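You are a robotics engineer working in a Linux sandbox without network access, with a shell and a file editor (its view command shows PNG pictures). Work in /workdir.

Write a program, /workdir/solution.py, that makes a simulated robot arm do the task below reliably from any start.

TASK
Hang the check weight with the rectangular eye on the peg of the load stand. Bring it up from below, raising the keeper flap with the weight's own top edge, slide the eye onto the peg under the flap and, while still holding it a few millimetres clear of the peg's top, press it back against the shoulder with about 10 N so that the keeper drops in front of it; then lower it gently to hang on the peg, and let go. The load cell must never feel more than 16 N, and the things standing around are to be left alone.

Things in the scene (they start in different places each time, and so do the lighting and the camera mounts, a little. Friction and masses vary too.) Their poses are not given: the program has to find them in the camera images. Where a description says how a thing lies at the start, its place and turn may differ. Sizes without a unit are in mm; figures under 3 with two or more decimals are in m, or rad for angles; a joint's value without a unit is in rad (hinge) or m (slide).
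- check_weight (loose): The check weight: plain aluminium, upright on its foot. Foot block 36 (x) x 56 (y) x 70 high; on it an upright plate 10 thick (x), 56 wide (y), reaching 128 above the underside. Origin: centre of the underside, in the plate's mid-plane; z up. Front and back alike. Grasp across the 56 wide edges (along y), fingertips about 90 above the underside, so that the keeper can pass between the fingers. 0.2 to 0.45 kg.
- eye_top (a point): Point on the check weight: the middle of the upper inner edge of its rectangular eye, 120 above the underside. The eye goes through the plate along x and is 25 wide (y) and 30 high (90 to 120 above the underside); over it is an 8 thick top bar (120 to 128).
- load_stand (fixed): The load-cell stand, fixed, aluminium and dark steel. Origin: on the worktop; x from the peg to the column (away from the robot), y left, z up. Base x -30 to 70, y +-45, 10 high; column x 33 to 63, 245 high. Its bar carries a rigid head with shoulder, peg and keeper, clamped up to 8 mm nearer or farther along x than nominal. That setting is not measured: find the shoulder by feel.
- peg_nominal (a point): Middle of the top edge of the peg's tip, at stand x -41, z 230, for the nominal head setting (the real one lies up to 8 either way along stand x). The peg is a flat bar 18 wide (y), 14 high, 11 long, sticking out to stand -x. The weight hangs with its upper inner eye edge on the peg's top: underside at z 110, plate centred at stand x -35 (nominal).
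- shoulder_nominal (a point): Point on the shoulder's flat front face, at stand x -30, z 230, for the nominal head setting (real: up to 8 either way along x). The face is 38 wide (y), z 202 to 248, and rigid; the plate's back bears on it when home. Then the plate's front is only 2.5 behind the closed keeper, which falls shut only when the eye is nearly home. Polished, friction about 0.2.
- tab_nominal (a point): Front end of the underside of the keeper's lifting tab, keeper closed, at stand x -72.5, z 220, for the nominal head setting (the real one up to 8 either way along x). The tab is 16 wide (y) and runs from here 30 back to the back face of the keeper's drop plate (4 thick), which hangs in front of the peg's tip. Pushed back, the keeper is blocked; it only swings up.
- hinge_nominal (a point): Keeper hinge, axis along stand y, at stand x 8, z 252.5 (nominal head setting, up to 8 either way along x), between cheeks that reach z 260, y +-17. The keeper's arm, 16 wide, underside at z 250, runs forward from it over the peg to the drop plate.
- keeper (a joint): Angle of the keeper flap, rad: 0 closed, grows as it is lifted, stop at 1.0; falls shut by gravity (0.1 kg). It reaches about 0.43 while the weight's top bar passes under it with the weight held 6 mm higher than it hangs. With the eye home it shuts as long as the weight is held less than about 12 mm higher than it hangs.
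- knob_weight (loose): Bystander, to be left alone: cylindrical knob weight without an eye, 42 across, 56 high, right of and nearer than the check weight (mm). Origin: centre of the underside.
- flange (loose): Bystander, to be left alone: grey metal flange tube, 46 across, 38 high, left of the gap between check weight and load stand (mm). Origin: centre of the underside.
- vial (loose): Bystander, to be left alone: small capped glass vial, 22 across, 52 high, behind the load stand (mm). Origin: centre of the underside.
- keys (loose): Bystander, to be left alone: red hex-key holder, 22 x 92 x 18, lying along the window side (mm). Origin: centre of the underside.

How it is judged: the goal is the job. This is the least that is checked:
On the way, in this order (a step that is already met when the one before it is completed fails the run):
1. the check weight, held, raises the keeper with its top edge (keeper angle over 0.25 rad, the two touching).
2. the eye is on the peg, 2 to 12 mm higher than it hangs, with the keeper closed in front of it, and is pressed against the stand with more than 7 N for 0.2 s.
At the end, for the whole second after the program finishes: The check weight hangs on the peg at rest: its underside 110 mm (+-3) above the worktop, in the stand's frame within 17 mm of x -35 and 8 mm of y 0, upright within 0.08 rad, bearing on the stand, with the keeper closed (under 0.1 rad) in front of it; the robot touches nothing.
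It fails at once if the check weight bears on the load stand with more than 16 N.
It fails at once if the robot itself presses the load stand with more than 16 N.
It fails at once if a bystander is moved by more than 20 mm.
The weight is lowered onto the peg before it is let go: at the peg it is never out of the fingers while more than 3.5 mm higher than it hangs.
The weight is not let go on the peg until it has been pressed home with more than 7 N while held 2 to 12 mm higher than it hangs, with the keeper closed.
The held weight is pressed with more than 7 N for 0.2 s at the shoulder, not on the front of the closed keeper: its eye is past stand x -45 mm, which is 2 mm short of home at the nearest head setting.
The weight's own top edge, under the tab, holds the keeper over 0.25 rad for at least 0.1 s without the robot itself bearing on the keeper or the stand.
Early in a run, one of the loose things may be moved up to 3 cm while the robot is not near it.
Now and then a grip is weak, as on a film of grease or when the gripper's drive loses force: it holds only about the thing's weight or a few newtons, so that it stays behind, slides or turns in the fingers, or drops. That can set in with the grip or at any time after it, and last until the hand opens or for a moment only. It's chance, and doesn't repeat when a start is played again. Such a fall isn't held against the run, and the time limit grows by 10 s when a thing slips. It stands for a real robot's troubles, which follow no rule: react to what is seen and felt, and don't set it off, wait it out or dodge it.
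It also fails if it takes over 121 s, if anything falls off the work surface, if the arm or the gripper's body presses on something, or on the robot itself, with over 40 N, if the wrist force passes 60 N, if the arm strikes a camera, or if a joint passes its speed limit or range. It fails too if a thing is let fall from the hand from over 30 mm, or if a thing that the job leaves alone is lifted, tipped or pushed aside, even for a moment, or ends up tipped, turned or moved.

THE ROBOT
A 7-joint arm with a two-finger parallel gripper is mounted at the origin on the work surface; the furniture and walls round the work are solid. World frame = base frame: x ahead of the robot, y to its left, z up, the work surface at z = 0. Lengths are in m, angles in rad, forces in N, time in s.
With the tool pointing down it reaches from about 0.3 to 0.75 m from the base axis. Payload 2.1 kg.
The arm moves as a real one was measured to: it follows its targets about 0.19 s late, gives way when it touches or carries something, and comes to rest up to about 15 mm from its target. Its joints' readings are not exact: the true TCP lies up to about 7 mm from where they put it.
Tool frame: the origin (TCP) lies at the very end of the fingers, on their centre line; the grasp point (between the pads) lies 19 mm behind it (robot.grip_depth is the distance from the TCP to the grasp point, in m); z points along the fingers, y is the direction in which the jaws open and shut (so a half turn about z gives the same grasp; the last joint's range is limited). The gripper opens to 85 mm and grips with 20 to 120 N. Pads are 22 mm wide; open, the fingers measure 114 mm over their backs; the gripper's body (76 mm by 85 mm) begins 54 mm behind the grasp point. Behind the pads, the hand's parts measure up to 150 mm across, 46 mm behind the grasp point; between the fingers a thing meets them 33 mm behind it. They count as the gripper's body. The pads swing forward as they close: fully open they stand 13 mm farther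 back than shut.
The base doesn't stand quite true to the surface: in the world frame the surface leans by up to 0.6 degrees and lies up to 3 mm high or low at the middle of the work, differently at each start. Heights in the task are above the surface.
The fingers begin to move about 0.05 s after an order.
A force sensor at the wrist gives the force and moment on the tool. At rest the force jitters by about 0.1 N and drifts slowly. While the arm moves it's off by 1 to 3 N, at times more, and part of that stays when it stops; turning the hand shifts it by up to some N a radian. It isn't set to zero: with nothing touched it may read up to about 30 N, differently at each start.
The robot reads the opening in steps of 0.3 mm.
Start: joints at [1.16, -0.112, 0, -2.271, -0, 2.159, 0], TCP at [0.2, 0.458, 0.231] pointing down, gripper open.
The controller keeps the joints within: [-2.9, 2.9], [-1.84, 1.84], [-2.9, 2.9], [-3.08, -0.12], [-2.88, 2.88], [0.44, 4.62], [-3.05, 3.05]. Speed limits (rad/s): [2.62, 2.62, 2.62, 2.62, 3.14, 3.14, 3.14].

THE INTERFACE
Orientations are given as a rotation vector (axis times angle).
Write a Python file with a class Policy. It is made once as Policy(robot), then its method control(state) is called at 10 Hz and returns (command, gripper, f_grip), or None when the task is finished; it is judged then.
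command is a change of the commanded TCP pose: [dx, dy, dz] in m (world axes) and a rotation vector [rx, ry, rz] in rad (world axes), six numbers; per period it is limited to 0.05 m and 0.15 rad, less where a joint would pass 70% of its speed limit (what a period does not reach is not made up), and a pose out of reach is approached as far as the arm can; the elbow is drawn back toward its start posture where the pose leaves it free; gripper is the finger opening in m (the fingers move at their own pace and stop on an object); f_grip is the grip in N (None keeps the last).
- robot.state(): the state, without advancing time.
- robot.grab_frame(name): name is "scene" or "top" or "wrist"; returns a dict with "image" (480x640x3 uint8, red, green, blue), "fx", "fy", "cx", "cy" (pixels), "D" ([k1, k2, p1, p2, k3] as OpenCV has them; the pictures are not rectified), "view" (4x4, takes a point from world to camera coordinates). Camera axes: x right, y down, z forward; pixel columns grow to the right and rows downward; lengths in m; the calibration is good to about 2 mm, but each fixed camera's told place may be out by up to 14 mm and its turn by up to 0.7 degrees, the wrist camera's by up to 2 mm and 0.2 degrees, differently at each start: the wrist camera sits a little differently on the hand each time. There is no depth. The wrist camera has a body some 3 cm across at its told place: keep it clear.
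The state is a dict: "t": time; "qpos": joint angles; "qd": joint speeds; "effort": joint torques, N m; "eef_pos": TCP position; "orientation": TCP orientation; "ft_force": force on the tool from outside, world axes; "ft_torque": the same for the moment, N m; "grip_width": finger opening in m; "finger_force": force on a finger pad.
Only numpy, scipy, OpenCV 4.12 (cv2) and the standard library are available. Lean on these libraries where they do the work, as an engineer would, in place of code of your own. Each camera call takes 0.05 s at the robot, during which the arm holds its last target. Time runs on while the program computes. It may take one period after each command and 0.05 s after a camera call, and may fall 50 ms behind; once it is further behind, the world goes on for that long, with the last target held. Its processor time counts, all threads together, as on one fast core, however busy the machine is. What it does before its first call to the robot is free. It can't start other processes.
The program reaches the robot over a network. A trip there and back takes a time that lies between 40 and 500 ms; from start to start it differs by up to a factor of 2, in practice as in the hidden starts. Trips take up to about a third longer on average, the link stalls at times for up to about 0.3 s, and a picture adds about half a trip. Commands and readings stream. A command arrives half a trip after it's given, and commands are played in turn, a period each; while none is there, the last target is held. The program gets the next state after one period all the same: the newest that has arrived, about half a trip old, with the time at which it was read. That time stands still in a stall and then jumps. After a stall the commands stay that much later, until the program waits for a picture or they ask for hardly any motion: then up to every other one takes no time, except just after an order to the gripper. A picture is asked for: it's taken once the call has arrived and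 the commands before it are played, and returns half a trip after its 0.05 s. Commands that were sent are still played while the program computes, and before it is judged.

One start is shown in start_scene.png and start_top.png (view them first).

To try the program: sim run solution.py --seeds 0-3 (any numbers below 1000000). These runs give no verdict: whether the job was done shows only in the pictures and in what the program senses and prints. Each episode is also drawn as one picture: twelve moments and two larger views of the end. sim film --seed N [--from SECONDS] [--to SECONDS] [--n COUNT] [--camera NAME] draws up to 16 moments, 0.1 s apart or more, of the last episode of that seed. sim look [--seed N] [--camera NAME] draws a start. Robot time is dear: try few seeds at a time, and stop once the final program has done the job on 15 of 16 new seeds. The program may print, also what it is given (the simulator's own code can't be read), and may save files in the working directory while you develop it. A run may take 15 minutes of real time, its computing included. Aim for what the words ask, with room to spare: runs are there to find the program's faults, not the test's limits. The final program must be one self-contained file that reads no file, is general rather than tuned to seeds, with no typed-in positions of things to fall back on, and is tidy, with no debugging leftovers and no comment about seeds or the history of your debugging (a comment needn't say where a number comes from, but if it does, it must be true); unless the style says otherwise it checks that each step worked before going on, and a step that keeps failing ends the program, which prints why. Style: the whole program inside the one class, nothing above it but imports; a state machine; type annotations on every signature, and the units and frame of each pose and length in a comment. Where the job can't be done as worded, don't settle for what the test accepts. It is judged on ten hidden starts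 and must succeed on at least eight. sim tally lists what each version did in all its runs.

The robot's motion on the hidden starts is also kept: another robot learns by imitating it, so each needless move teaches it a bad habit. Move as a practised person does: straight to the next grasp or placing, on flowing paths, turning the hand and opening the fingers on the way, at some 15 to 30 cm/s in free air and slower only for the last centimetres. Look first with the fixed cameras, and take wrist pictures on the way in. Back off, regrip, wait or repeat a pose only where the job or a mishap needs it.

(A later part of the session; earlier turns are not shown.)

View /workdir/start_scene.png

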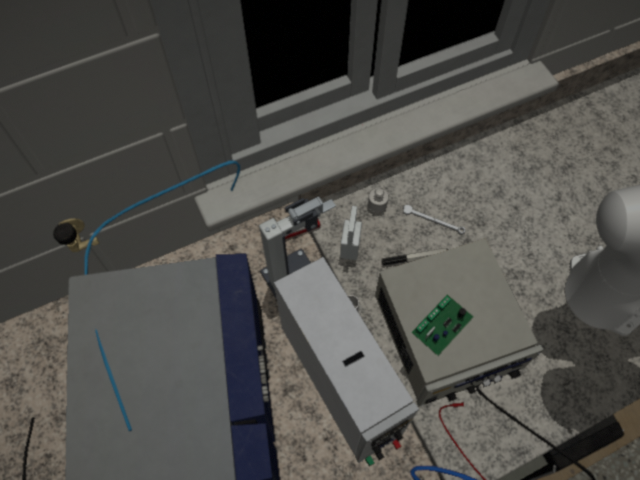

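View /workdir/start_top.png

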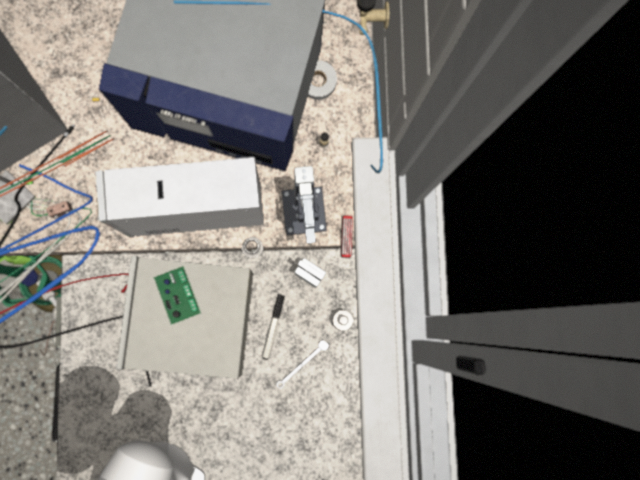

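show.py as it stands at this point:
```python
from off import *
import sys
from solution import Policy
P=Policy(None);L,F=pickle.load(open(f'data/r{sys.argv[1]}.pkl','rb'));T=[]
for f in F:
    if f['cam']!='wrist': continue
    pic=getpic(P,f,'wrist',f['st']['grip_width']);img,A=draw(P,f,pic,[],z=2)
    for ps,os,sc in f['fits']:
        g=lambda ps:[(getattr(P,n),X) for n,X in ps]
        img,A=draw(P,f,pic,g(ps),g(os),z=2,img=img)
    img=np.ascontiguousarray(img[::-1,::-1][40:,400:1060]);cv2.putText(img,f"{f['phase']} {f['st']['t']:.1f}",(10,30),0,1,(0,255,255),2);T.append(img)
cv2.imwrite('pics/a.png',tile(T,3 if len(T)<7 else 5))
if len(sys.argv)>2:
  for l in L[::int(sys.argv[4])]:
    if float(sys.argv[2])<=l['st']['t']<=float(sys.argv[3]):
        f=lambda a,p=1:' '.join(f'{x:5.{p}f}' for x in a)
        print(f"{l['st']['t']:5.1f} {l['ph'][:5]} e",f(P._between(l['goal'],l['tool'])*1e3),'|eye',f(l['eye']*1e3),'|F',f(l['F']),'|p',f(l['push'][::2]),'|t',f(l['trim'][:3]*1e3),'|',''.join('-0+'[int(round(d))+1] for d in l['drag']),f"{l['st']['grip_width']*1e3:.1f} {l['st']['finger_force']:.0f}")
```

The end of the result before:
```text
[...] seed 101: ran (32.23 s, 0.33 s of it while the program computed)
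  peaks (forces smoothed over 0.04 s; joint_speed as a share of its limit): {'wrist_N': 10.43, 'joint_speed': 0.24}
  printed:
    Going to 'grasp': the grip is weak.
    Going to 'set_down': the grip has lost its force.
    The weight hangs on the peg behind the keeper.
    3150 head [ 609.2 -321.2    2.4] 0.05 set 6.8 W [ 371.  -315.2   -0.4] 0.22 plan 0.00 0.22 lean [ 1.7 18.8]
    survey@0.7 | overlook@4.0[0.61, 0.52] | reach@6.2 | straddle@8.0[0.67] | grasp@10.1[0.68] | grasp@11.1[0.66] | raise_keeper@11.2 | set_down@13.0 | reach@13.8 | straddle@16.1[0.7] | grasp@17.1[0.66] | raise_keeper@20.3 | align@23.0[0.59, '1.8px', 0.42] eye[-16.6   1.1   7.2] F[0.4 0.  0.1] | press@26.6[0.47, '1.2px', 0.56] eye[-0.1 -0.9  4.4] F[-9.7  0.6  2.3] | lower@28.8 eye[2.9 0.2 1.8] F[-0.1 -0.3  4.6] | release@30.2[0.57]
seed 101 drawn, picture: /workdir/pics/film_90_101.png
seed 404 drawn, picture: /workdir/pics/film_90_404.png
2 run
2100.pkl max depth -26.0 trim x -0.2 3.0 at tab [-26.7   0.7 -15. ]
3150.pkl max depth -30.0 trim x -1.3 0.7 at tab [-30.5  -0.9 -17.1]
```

```bash
cd /workdir && python3 show.py 3150 25.6 29.4 1 | cut -c1-160
```

```text
 25.6 press e  -4.3  -1.1   0.2  -0.3   7.2   2.2 |eye  -4.2  -0.9   7.7 |F  -7.9   0.4   1.6 |p  10.7   3.2 |t  -0.9  -2.7   0.3 | +-0-++0 55.3 49
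 25.7 press e  -4.3  -1.0   0.2  -0.4   7.1   2.2 |eye  -4.1  -0.8   7.7 |F  -8.6   0.4   1.6 |p  10.7   3.2 |t  -0.9  -2.6   0.3 | +-0-++0 55.3 49
 25.8 press e  -4.3  -1.0   0.2  -0.4   7.1   2.2 |eye  -4.1  -0.8   7.7 |F  -9.0   0.5   2.0 |p  10.6   3.2 |t  -0.9  -2.6   0.3 | +-0-++- 55.3 49
 25.9 press e  -4.3  -1.0   0.2  -0.5   7.0   2.3 |eye  -4.1  -0.8   7.7 |F  -9.4   0.5   2.0 |p  10.7   3.2 |t  -0.9  -2.5   0.3 | 0-0-++- 55.3 49
 26.0 press e  -4.2  -1.0   0.2  -0.5   7.0   2.2 |eye  -0.1  -0.8   4.7 |F  -9.6   0.6   2.2 |p  10.7   3.2 |t  -0.9  -2.4   0.2 | 0-0-++- 55.3 49
 26.6 lower e  -3.7  -1.1   0.6  -1.1   6.2   2.0 |eye  -0.1  -0.9   4.4 |F  -9.8   0.5   2.4 |p   9.6   3.2 |t  -0.9  -2.3   0.3 | 0-0-++- 55.3 49
 26.6 lower e  -3.2  -1.1   1.2  -1.2   6.2   2.0 |eye  -0.1  -0.9   4.4 |F  -9.9   0.5   2.5 |p   8.6   3.2 |t  -0.9  -2.2   0.3 | 0-0-++- 55.3 49
 26.7 lower e  -2.7  -1.0   1.9  -1.1   6.2   2.0 |eye  -0.1  -0.9   4.4 |F  -9.8   0.6   2.5 |p   7.6   3.2 |t  -0.9  -2.0   0.3 | 0-0-++- 55.3 49
 26.8 lower e  -0.8  -1.3   3.3  -3.4   1.3   1.5 |eye   1.2  -1.2   5.0 |F  -3.6   0.1   0.6 |p   6.6   3.2 |t  -0.9  -1.9   0.3 | +---++- 55.3 49
 26.9 lower e   2.1  -0.9   5.0  -7.0  -5.9   2.1 |eye   3.4  -0.9   6.0 |F  -6.4  -0.2   2.1 |p   5.6   3.2 |t  -0.9  -1.8   0.3 | 0---++- 55.0 53
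 27.0 lower e   2.6  -0.8   5.5  -7.2  -6.0   2.0 |eye   3.4  -0.8   5.8 |F  -5.0  -0.0   1.6 |p   4.5   3.2 |t  -0.9  -1.7   0.3 | 0---++- 55.0 53
 27.1 lower e   3.0  -0.8   5.9  -7.3  -6.4   1.8 |eye   3.3  -0.8   5.6 |F  -4.4  -0.0   1.6 |p   3.5   3.2 |t  -0.9  -1.6   0.3 | 0---++- 55.0 53
 27.2 lower e   3.5  -0.7   6.2  -7.2  -7.1   1.2 |eye   3.3  -0.8   5.2 |F  -3.3  -0.0   1.6 |p   2.5   3.2 |t  -0.9  -1.5   0.3 | 0---++- 55.0 53
 27.3 lower e   3.5  -0.7   5.5  -7.7  -8.2   0.5 |eye   3.2  -0.7   4.5 |F  -1.9  -0.2   1.3 |p   2.5   2.8 |t  -0.9  -1.4   0.3 | 0--0+0- 55.0 53
 27.4 lower e   3.4  -0.6   5.0  -7.5  -9.0  -0.3 |eye   3.1  -0.7   3.9 |F  -1.1  -0.2   0.9 |p   2.5   2.5 |t  -0.9  -1.3   0.3 | 00-0+-- 55.0 53
 27.5 lower e   3.3  -0.4   4.3  -6.4 -10.0  -1.7 |eye   3.0  -0.4   3.3 |F  -0.2  -0.3   0.8 |p   2.5   2.1 |t  -0.9  -1.3   0.3 | 00-++-- 55.0 53
 27.6 lower e   3.2  -0.1   3.7  -5.3 -10.8  -3.0 |eye   2.9  -0.1   2.7 |F   0.5  -0.3   0.5 |p   2.5   1.8 |t  -0.9  -1.3   0.3 | 00-++-- 55.0 53
 27.8 lower e   2.9   0.3   3.0  -3.9 -10.4  -3.8 |eye   2.6   0.2   1.9 |F   0.0  -0.3   3.1 |p   2.5   1.4 |t  -0.9  -1.4   0.3 | 00-++-- 55.0 53
 27.8 lower e   2.8   0.3   3.0  -3.8 -10.5  -4.0 |eye   2.6   0.2   1.9 |F   0.5  -0.3   2.2 |p   2.5   1.1 |t  -0.9  -1.4   0.3 | 0+-+0-- 55.0 53
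 27.9 lower e   2.8   0.3   3.0  -3.8 -10.5  -4.0 |eye   2.6   0.2   1.9 |F   0.6  -0.1   1.9 |p   2.5   0.7 |t  -0.9  -1.5   0.3 | 0+-+0-- 55.0 53
 28.0 lower e   2.8   0.3   3.0  -3.8 -10.5  -4.0 |eye   2.6   0.2   1.9 |F   0.6  -0.2   1.8 |p   2.5   0.4 |t  -0.9  -1.5   0.3 | 0+-+0-- 55.0 53
 28.1 lower e   2.8   0.3   3.0  -3.7 -10.4  -4.0 |eye   2.6   0.2   1.9 |F   0.6  -0.3   1.9 |p   2.5   0.0 |t  -0.9  -1.5   0.3 | 0+-+0-- 55.0 53
 28.2 lower e   2.8   0.3   2.9  -3.7 -10.3  -4.0 |eye   2.5   0.2   1.9 |F   0.6  -0.3   2.7 |p   2.5  -0.3 |t  -0.9  -1.5   0.3 | 0+-+--- 55.0 53
 28.3 lower e   2.8   0.3   2.9  -3.4 -10.0  -3.9 |eye   2.5   0.2   1.9 |F   0.2  -0.5   3.4 |p   2.5  -0.7 |t  -0.9  -1.5   0.3 | 0+-+--- 55.0 53
 28.4 lower e   2.8   0.3   2.9  -2.7  -9.1  -3.8 |eye   2.6   0.2   1.8 |F  -0.2  -0.4   4.0 |p   2.5  -1.0 |t  -0.9  -1.5   0.3 | ++-+--- 55.0 53
 28.5 lower e   2.9   0.3   2.8  -2.0  -8.2  -3.6 |eye   2.7   0.2   1.8 |F  -0.1  -0.1   4.1 |p   2.5  -1.4 |t  -0.9  -1.5   0.3 | ++-+--- 55.0 53
 28.6 lower e   3.0   0.3   2.8  -1.4  -7.5  -3.4 |eye   2.8   0.2   1.8 |F  -0.0  -0.3   4.4 |p   2.5  -1.7 |t  -0.9  -1.5   0.3 | ++-+--0 55.0 53
 28.8 relea e   3.1   0.3   2.8  -0.9  -6.9  -3.3 |eye   2.9   0.2   1.8 |F  -0.2  -0.3   4.7 |p   0.0   0.0 |t  -0.9  -1.5   0.3 | ++-+--0 55.0 53
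 28.8 relea e   3.2   0.3   2.8  -0.5  -6.4  -3.1 |eye   3.0   0.2   1.8 |F  -0.4  -0.2   5.0 |p   0.0   0.0 |t  -0.9  -1.5   0.3 | ++-+--0 55.0 53
 28.9 relea e   3.2   0.4   2.8  -0.2  -6.0  -3.1 |eye   3.0   0.2   1.8 |F  -0.4  -0.4   5.1 |p   0.0   0.0 |t  -0.9  -1.5   0.3 | ++-+--0 55.0 53
 28.9 relea e   3.2   0.4   2.8  -0.2  -6.0  -3.1 |eye   3.0   0.2   1.8 |F  -0.4  -0.4   5.1 |p   0.0   0.0 |t  -0.9  -1.5   0.3 | ++-+--0 55.0 53
 29.1 relea e   3.4   0.6  -0.1   1.4  -3.9  -2.7 |eye   2.9   0.4   0.8 |F   0.4  -0.0   4.0 |p   0.0   0.0 |t  -1.7  -1.7  -0.2 | +--+--0 63.2 0
 29.2 relea e   3.7   0.8  -5.4   3.1  -1.2  -2.8 |eye   2.5   0.6  -0.6 |F   0.3  -0.4   3.6 |p   0.0   0.0 |t  -2.1  -1.8  -0.2 | 0--+--- 69.1 0
 29.3 relea e   4.7   0.7 -11.5   3.7  -0.1  -3.1 |eye   2.1   0.6  -0.8 |F   0.4  -0.3   3.7 |p   0.0   0.0 |t  -2.4  -2.0  -0.2 | 0--+--- 69.1 0
```

```bash
cd /workdir && awk 'length>100{print FNR": "$0}' solution.py; grep -n -i -E "seed|debug|todo|open\(['\"]|pickle" solution.py; sim run solution.py --seeds 500-507 | grep -v -e drawn -e printed:
```

```text
seed 500: ran (27.66 s, 0.29 s of it while the program computed)
  peaks (forces smoothed over 0.04 s; joint_speed as a share of its limit): {'wrist_N': 10.88, 'joint_speed': 0.5}
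    The weight hangs on the peg behind the keeper.
seed 501: ran (38.23 s, 0.38 s of it while the program computed)
  peaks (forces smoothed over 0.04 s; joint_speed as a share of its limit): {'wrist_N': 12.79, 'joint_speed': 0.48}
    Going to 'reach': the weight has been moved.
    Going to 'reach': the weight stood too close to something for its grasp.
    Going to 'press': the grip gave way under the press.
    The weight hangs on the peg behind the keeper.
seed 502: ran (33.69 s, 0.38 s of it while the program computed)
  peaks (forces smoothed over 0.04 s; joint_speed as a share of its limit): {'wrist_N': 10.81, 'joint_speed': 0.48}
    Going to 'reach': the weight stood too close to something for its grasp.
    The weight hangs on the peg behind the keeper.
seed 503: ran (25.81 s, 0.36 s of it while the program computed)
  peaks (forces smoothed over 0.04 s; joint_speed as a share of its limit): {'wrist_N': 10.87, 'joint_speed': 0.41}
    The weight hangs on the peg behind the keeper.
seed 504: ran (33.46 s, 0.36 s of it while the program computed)
  peaks (forces smoothed over 0.04 s; joint_speed as a share of its limit): {'wrist_N': 11.62, 'joint_speed': 0.53}
    Going to 'grasp': the grip is weak.
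    Going to 'reach': the weight stood too close to something for its grasp.
    The weight hangs on the peg behind the keeper.
seed 505: ran (23.23 s, 0.42 s of it while the program computed)
  peaks (forces smoothed over 0.04 s; joint_speed as a share of its limit): {'wrist_N': 10.15, 'joint_speed': 0.31}
    The weight hangs on the peg behind the keeper.
seed 506: ran (24.47 s, 0.29 s of it while the program computed)
  peaks (forces smoothed over 0.04 s; joint_speed as a share of its limit): {'wrist_N': 10.96, 'joint_speed': 0.28}
    The weight hangs on the peg behind the keeper.
seed 507: ran (34.16 s, 0.38 s of it while the program computed)
  peaks (forces smoothed over 0.04 s; joint_speed as a share of its limit): {'wrist_N': 11.46, 'joint_speed': 0.53}
    Going to 'reach': the weight stood too close to something for its grasp.
    The weight hangs on the peg behind the keeper.
8 run
```

```bash
cd /workdir && sim run solution.py --seeds 508-515 | grep -v -e drawn -e printed:; sim tally; python3 - <<'EOF'
import cv2,glob,numpy as np
T=[]
for s in range(500,516):
    a=cv2.imread(sorted(glob.glob(f'/workdir/pics/film_*_{s}.png'))[-1])[775:1075,140:400]
    a=cv2.resize(a,None,fx=1.2,fy=1.2);cv2.putText(a,str(s),(5,25),0,.8,(0,255,255),2);T.append(a)
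cv2.imwrite('/workdir/pics/ends.png',np.vstack([np.hstack(T[i:i+4]) for i in range(0,16,4)]))
EOF
```

View /workdir/pics/ends.png

```text
seed 508: ran (26.15 s, 0.32 s of it while the program computed)
  peaks (forces smoothed over 0.04 s; joint_speed as a share of its limit): {'wrist_N': 11.44, 'joint_speed': 0.41}
    The weight hangs on the peg behind the keeper.
seed 509: ran (47.06 s, 0.49 s of it while the program computed)
  peaks (forces smoothed over 0.04 s; joint_speed as a share of its limit): {'wrist_N': 11.1, 'joint_speed': 0.58}
    Going to 'reach': the weight stood too close to something for its grasp.
    Going to 'reach': the weight has been moved.
    Going to 'reach': the weight stood too close to something for its grasp.
    The weight hangs on the peg behind the keeper.
seed 510: ran (25.39 s, 0.31 s of it while the program computed)
  peaks (forces smoothed over 0.04 s; joint_speed as a share of its limit): {'wrist_N': 11.73, 'joint_speed': 0.22}
    The weight hangs on the peg behind the keeper.
seed 511: ran (23.72 s, 0.29 s of it while the program computed)
  peaks (forces smoothed over 0.04 s; joint_speed as a share of its limit): {'wrist_N': 10.71, 'joint_speed': 0.23}
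    Going to 'reach': the weight has been moved.
    The weight hangs on the peg behind the keeper.
seed 512: ran (24.29 s, 0.33 s of it while the program computed)
  peaks (forces smoothed over 0.04 s; joint_speed as a share of its limit): {'wrist_N': 10.23, 'joint_speed': 0.44}
    The weight hangs on the peg behind the keeper.
seed 513: ran (26.03 s, 0.36 s of it while the program computed)
  peaks (forces smoothed over 0.04 s; joint_speed as a share of its limit): {'wrist_N': 10.26, 'joint_speed': 0.39}
    Going to 'grasp': the grip is weak.
    The weight hangs on the peg behind the keeper.
seed 514: ran (39.27 s, 1.91 s of it while the program computed)
  peaks (forces smoothed over 0.04 s; joint_speed as a share of its limit): {'wrist_N': 10.52, 'joint_speed': 0.49}
    Going to 'reach': the weight has been moved.
    Going to 'reach': the weight has been moved.
    Going to 'reach': the weight has been moved.
    Going to 'overlook': the weight isn't where it was seen.
    The weight hangs on the peg behind the keeper.
seed 515: ran (34.74 s, 0.53 s of it while the program computed)
  peaks (forces smoothed over 0.04 s; joint_speed as a share of its limit): {'wrist_N': 12.23, 'joint_speed': 0.39}
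    Going to 'reach': the weight stood too close to something for its grasp.
    The weight hangs on the peg behind the keeper.
8 run
versions 1-10: 43 runs
version 11, solution.py: 8 runs, on seeds 200-207; peak wrist force 12 N, highest fall 0 mm, largest shift of a thing to be left alone 0 mm
version 12, dev.py: 1 runs, on seeds 204; peak wrist force 1 N, highest fall 0 mm, largest shift of a thing to be left alone 0 mm
version 13, dev.py: 3 runs, on seeds 4,204,206; peak wrist force 11 N, highest fall 0 mm, largest shift of a thing to be left alone 0 mm
version 14, solution.py: 16 runs, on seeds 300-315; peak wrist force 41 N, highest fall 32 mm, largest shift of a thing to be left alone 0 mm
version 15, dev.py: 2 runs, on seeds 308,312; peak wrist force 11 N, highest fall 0 mm, largest shift of a thing to be left alone 0 mm
version 16, dev.py: 2 runs, on seeds 204,308; peak wrist force 11 N, highest fall 0 mm, largest shift of a thing to be left alone 0 mm
version 17, dev.py: 2 runs, on seeds 4,308; peak wrist force 28 N, highest fall 0 mm, largest shift of a thing to be left alone 0 mm
version 18, dev.py: 2 runs, on seeds 4,201; peak wrist force 12 N, highest fall 0 mm, largest shift of a thing to be left alone 0 mm
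version 19, solution.py: 8 runs, on seeds 400-407; peak wrist force 12 N, highest fall 0 mm, largest shift of a thing to be left alone 0 mm
version 20, dev.py: 1 runs, on seeds 404; peak wrist force 12 N, highest fall 0 mm, largest shift of a thing to be left alone 0 mm
version 21, dev.py: 2 runs, on seeds 101,404; peak wrist force 12 N, highest fall 0 mm, largest shift of a thing to be left alone 0 mm
version 22, solution.py as it stands: 16 runs, on seeds 500-515; peak wrist force 13 N, highest fall 0 mm, largest shift of a thing to be left alone 1 mm
```

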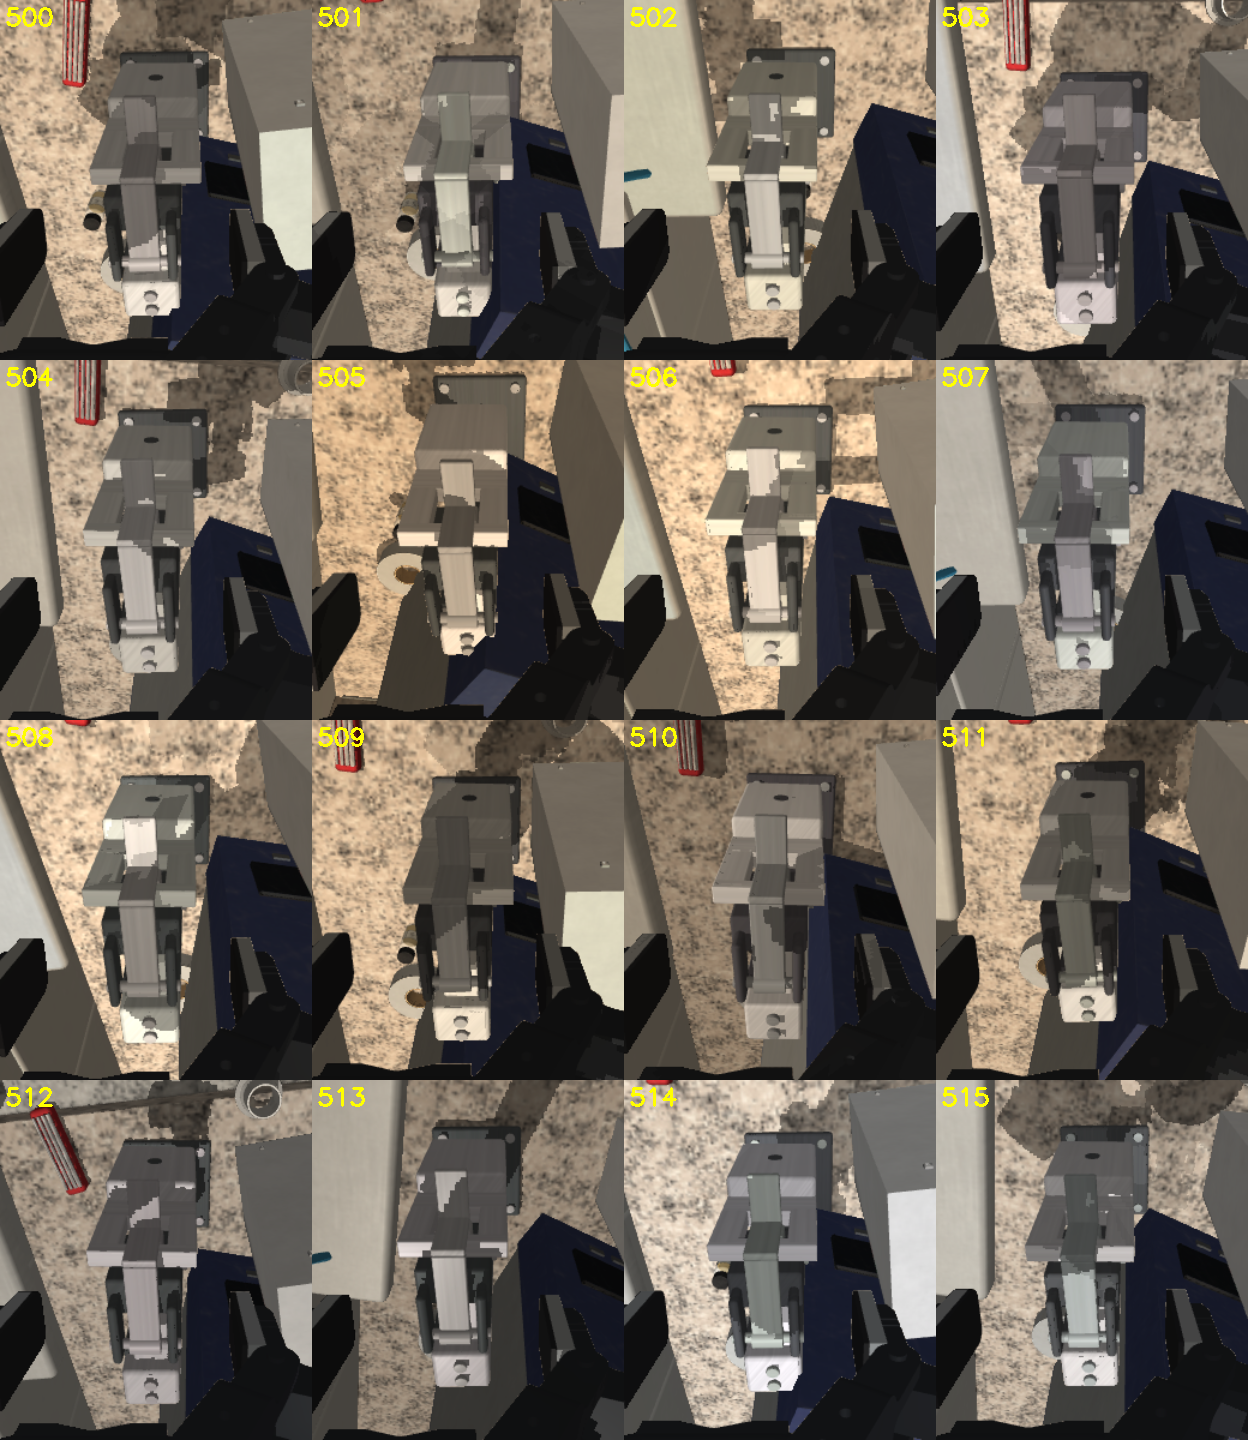

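```bash
cd /workdir && sim film --seed 509 --from 4.5 --to 30 --n 16 --camera wrist; cp $(ls -t pics/part_*_509.png | head -1) pics/b.png; sim film --seed 514 --from 4.3 --to 22.3 --n 16 --camera wrist; cp $(ls -t pics/part_*_514.png | head -1) pics/c.png
```

View /workdir/pics/b.png

View /workdir/pics/c.png

```text
picture: /workdir/pics/part_3_509.png
picture: /workdir/pics/part_4_514.png
```

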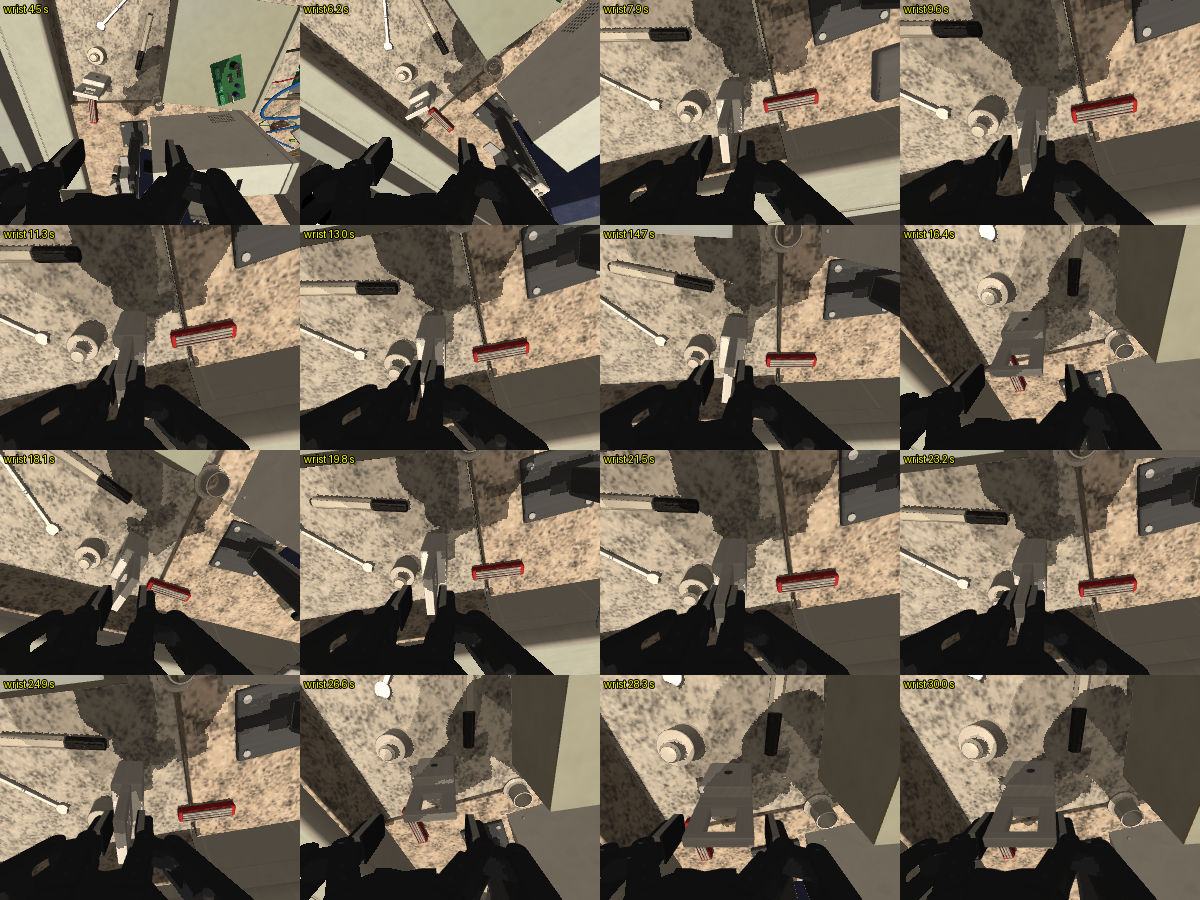

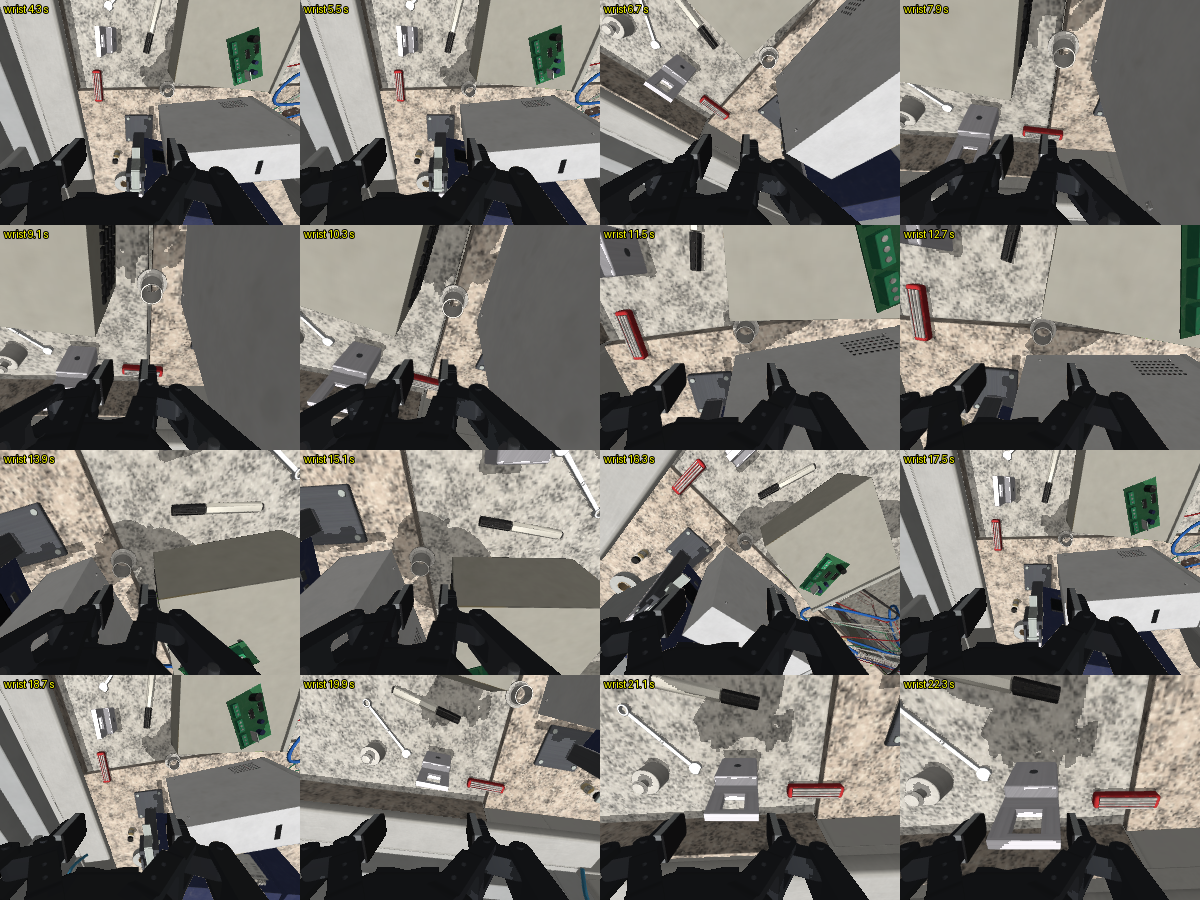

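```bash
cd /workdir && sim film --seed 509 --from 11.5 --to 15.1 --n 16 --camera wrist; cp $(ls -t pics/part_*_509.png | head -1) pics/b.png; sim tally | tail -1
```

View /workdir/pics/b.png

```text
picture: /workdir/pics/part_5_509.png
version 22, solution.py as it stands: 16 runs, on seeds 500-515; peak wrist force 13 N, highest fall 0 mm, largest shift of a thing to be left alone 1 mm
```

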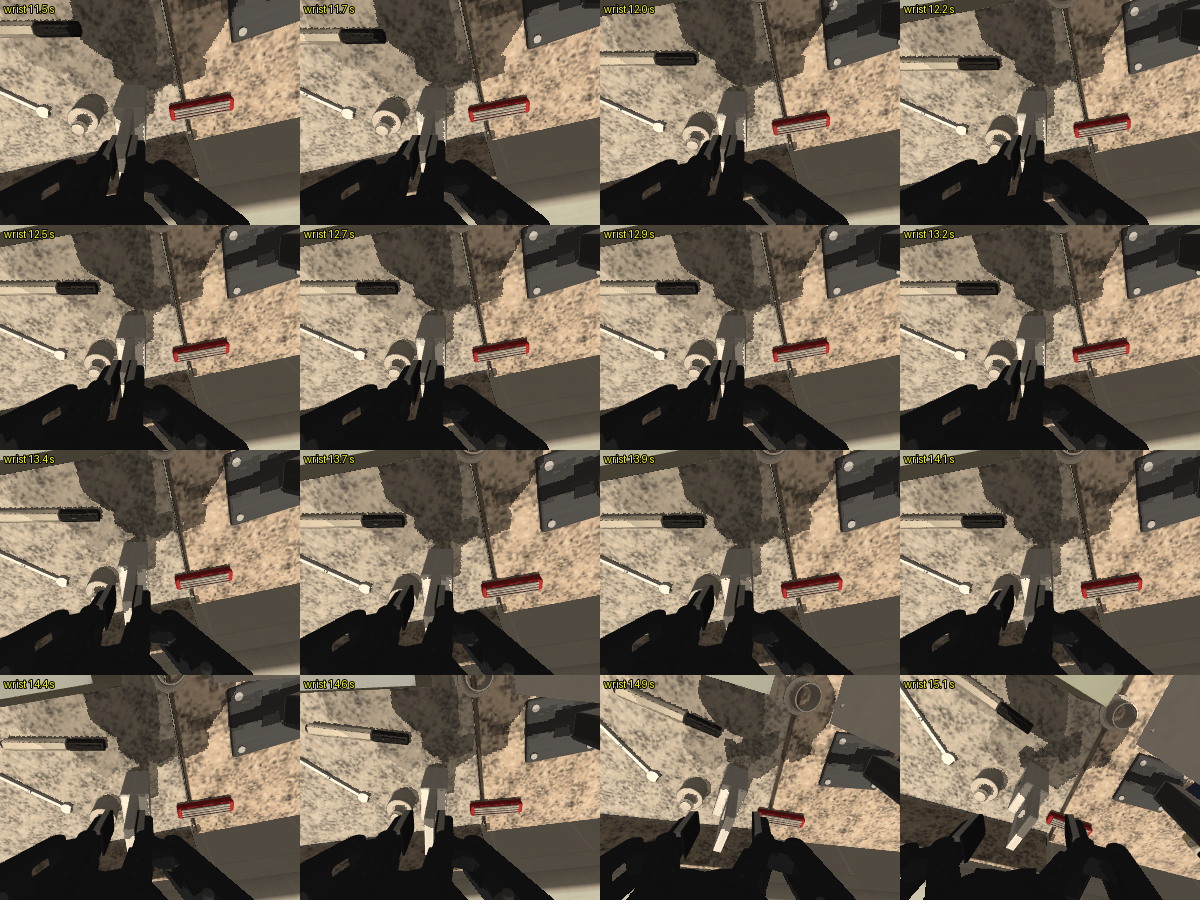

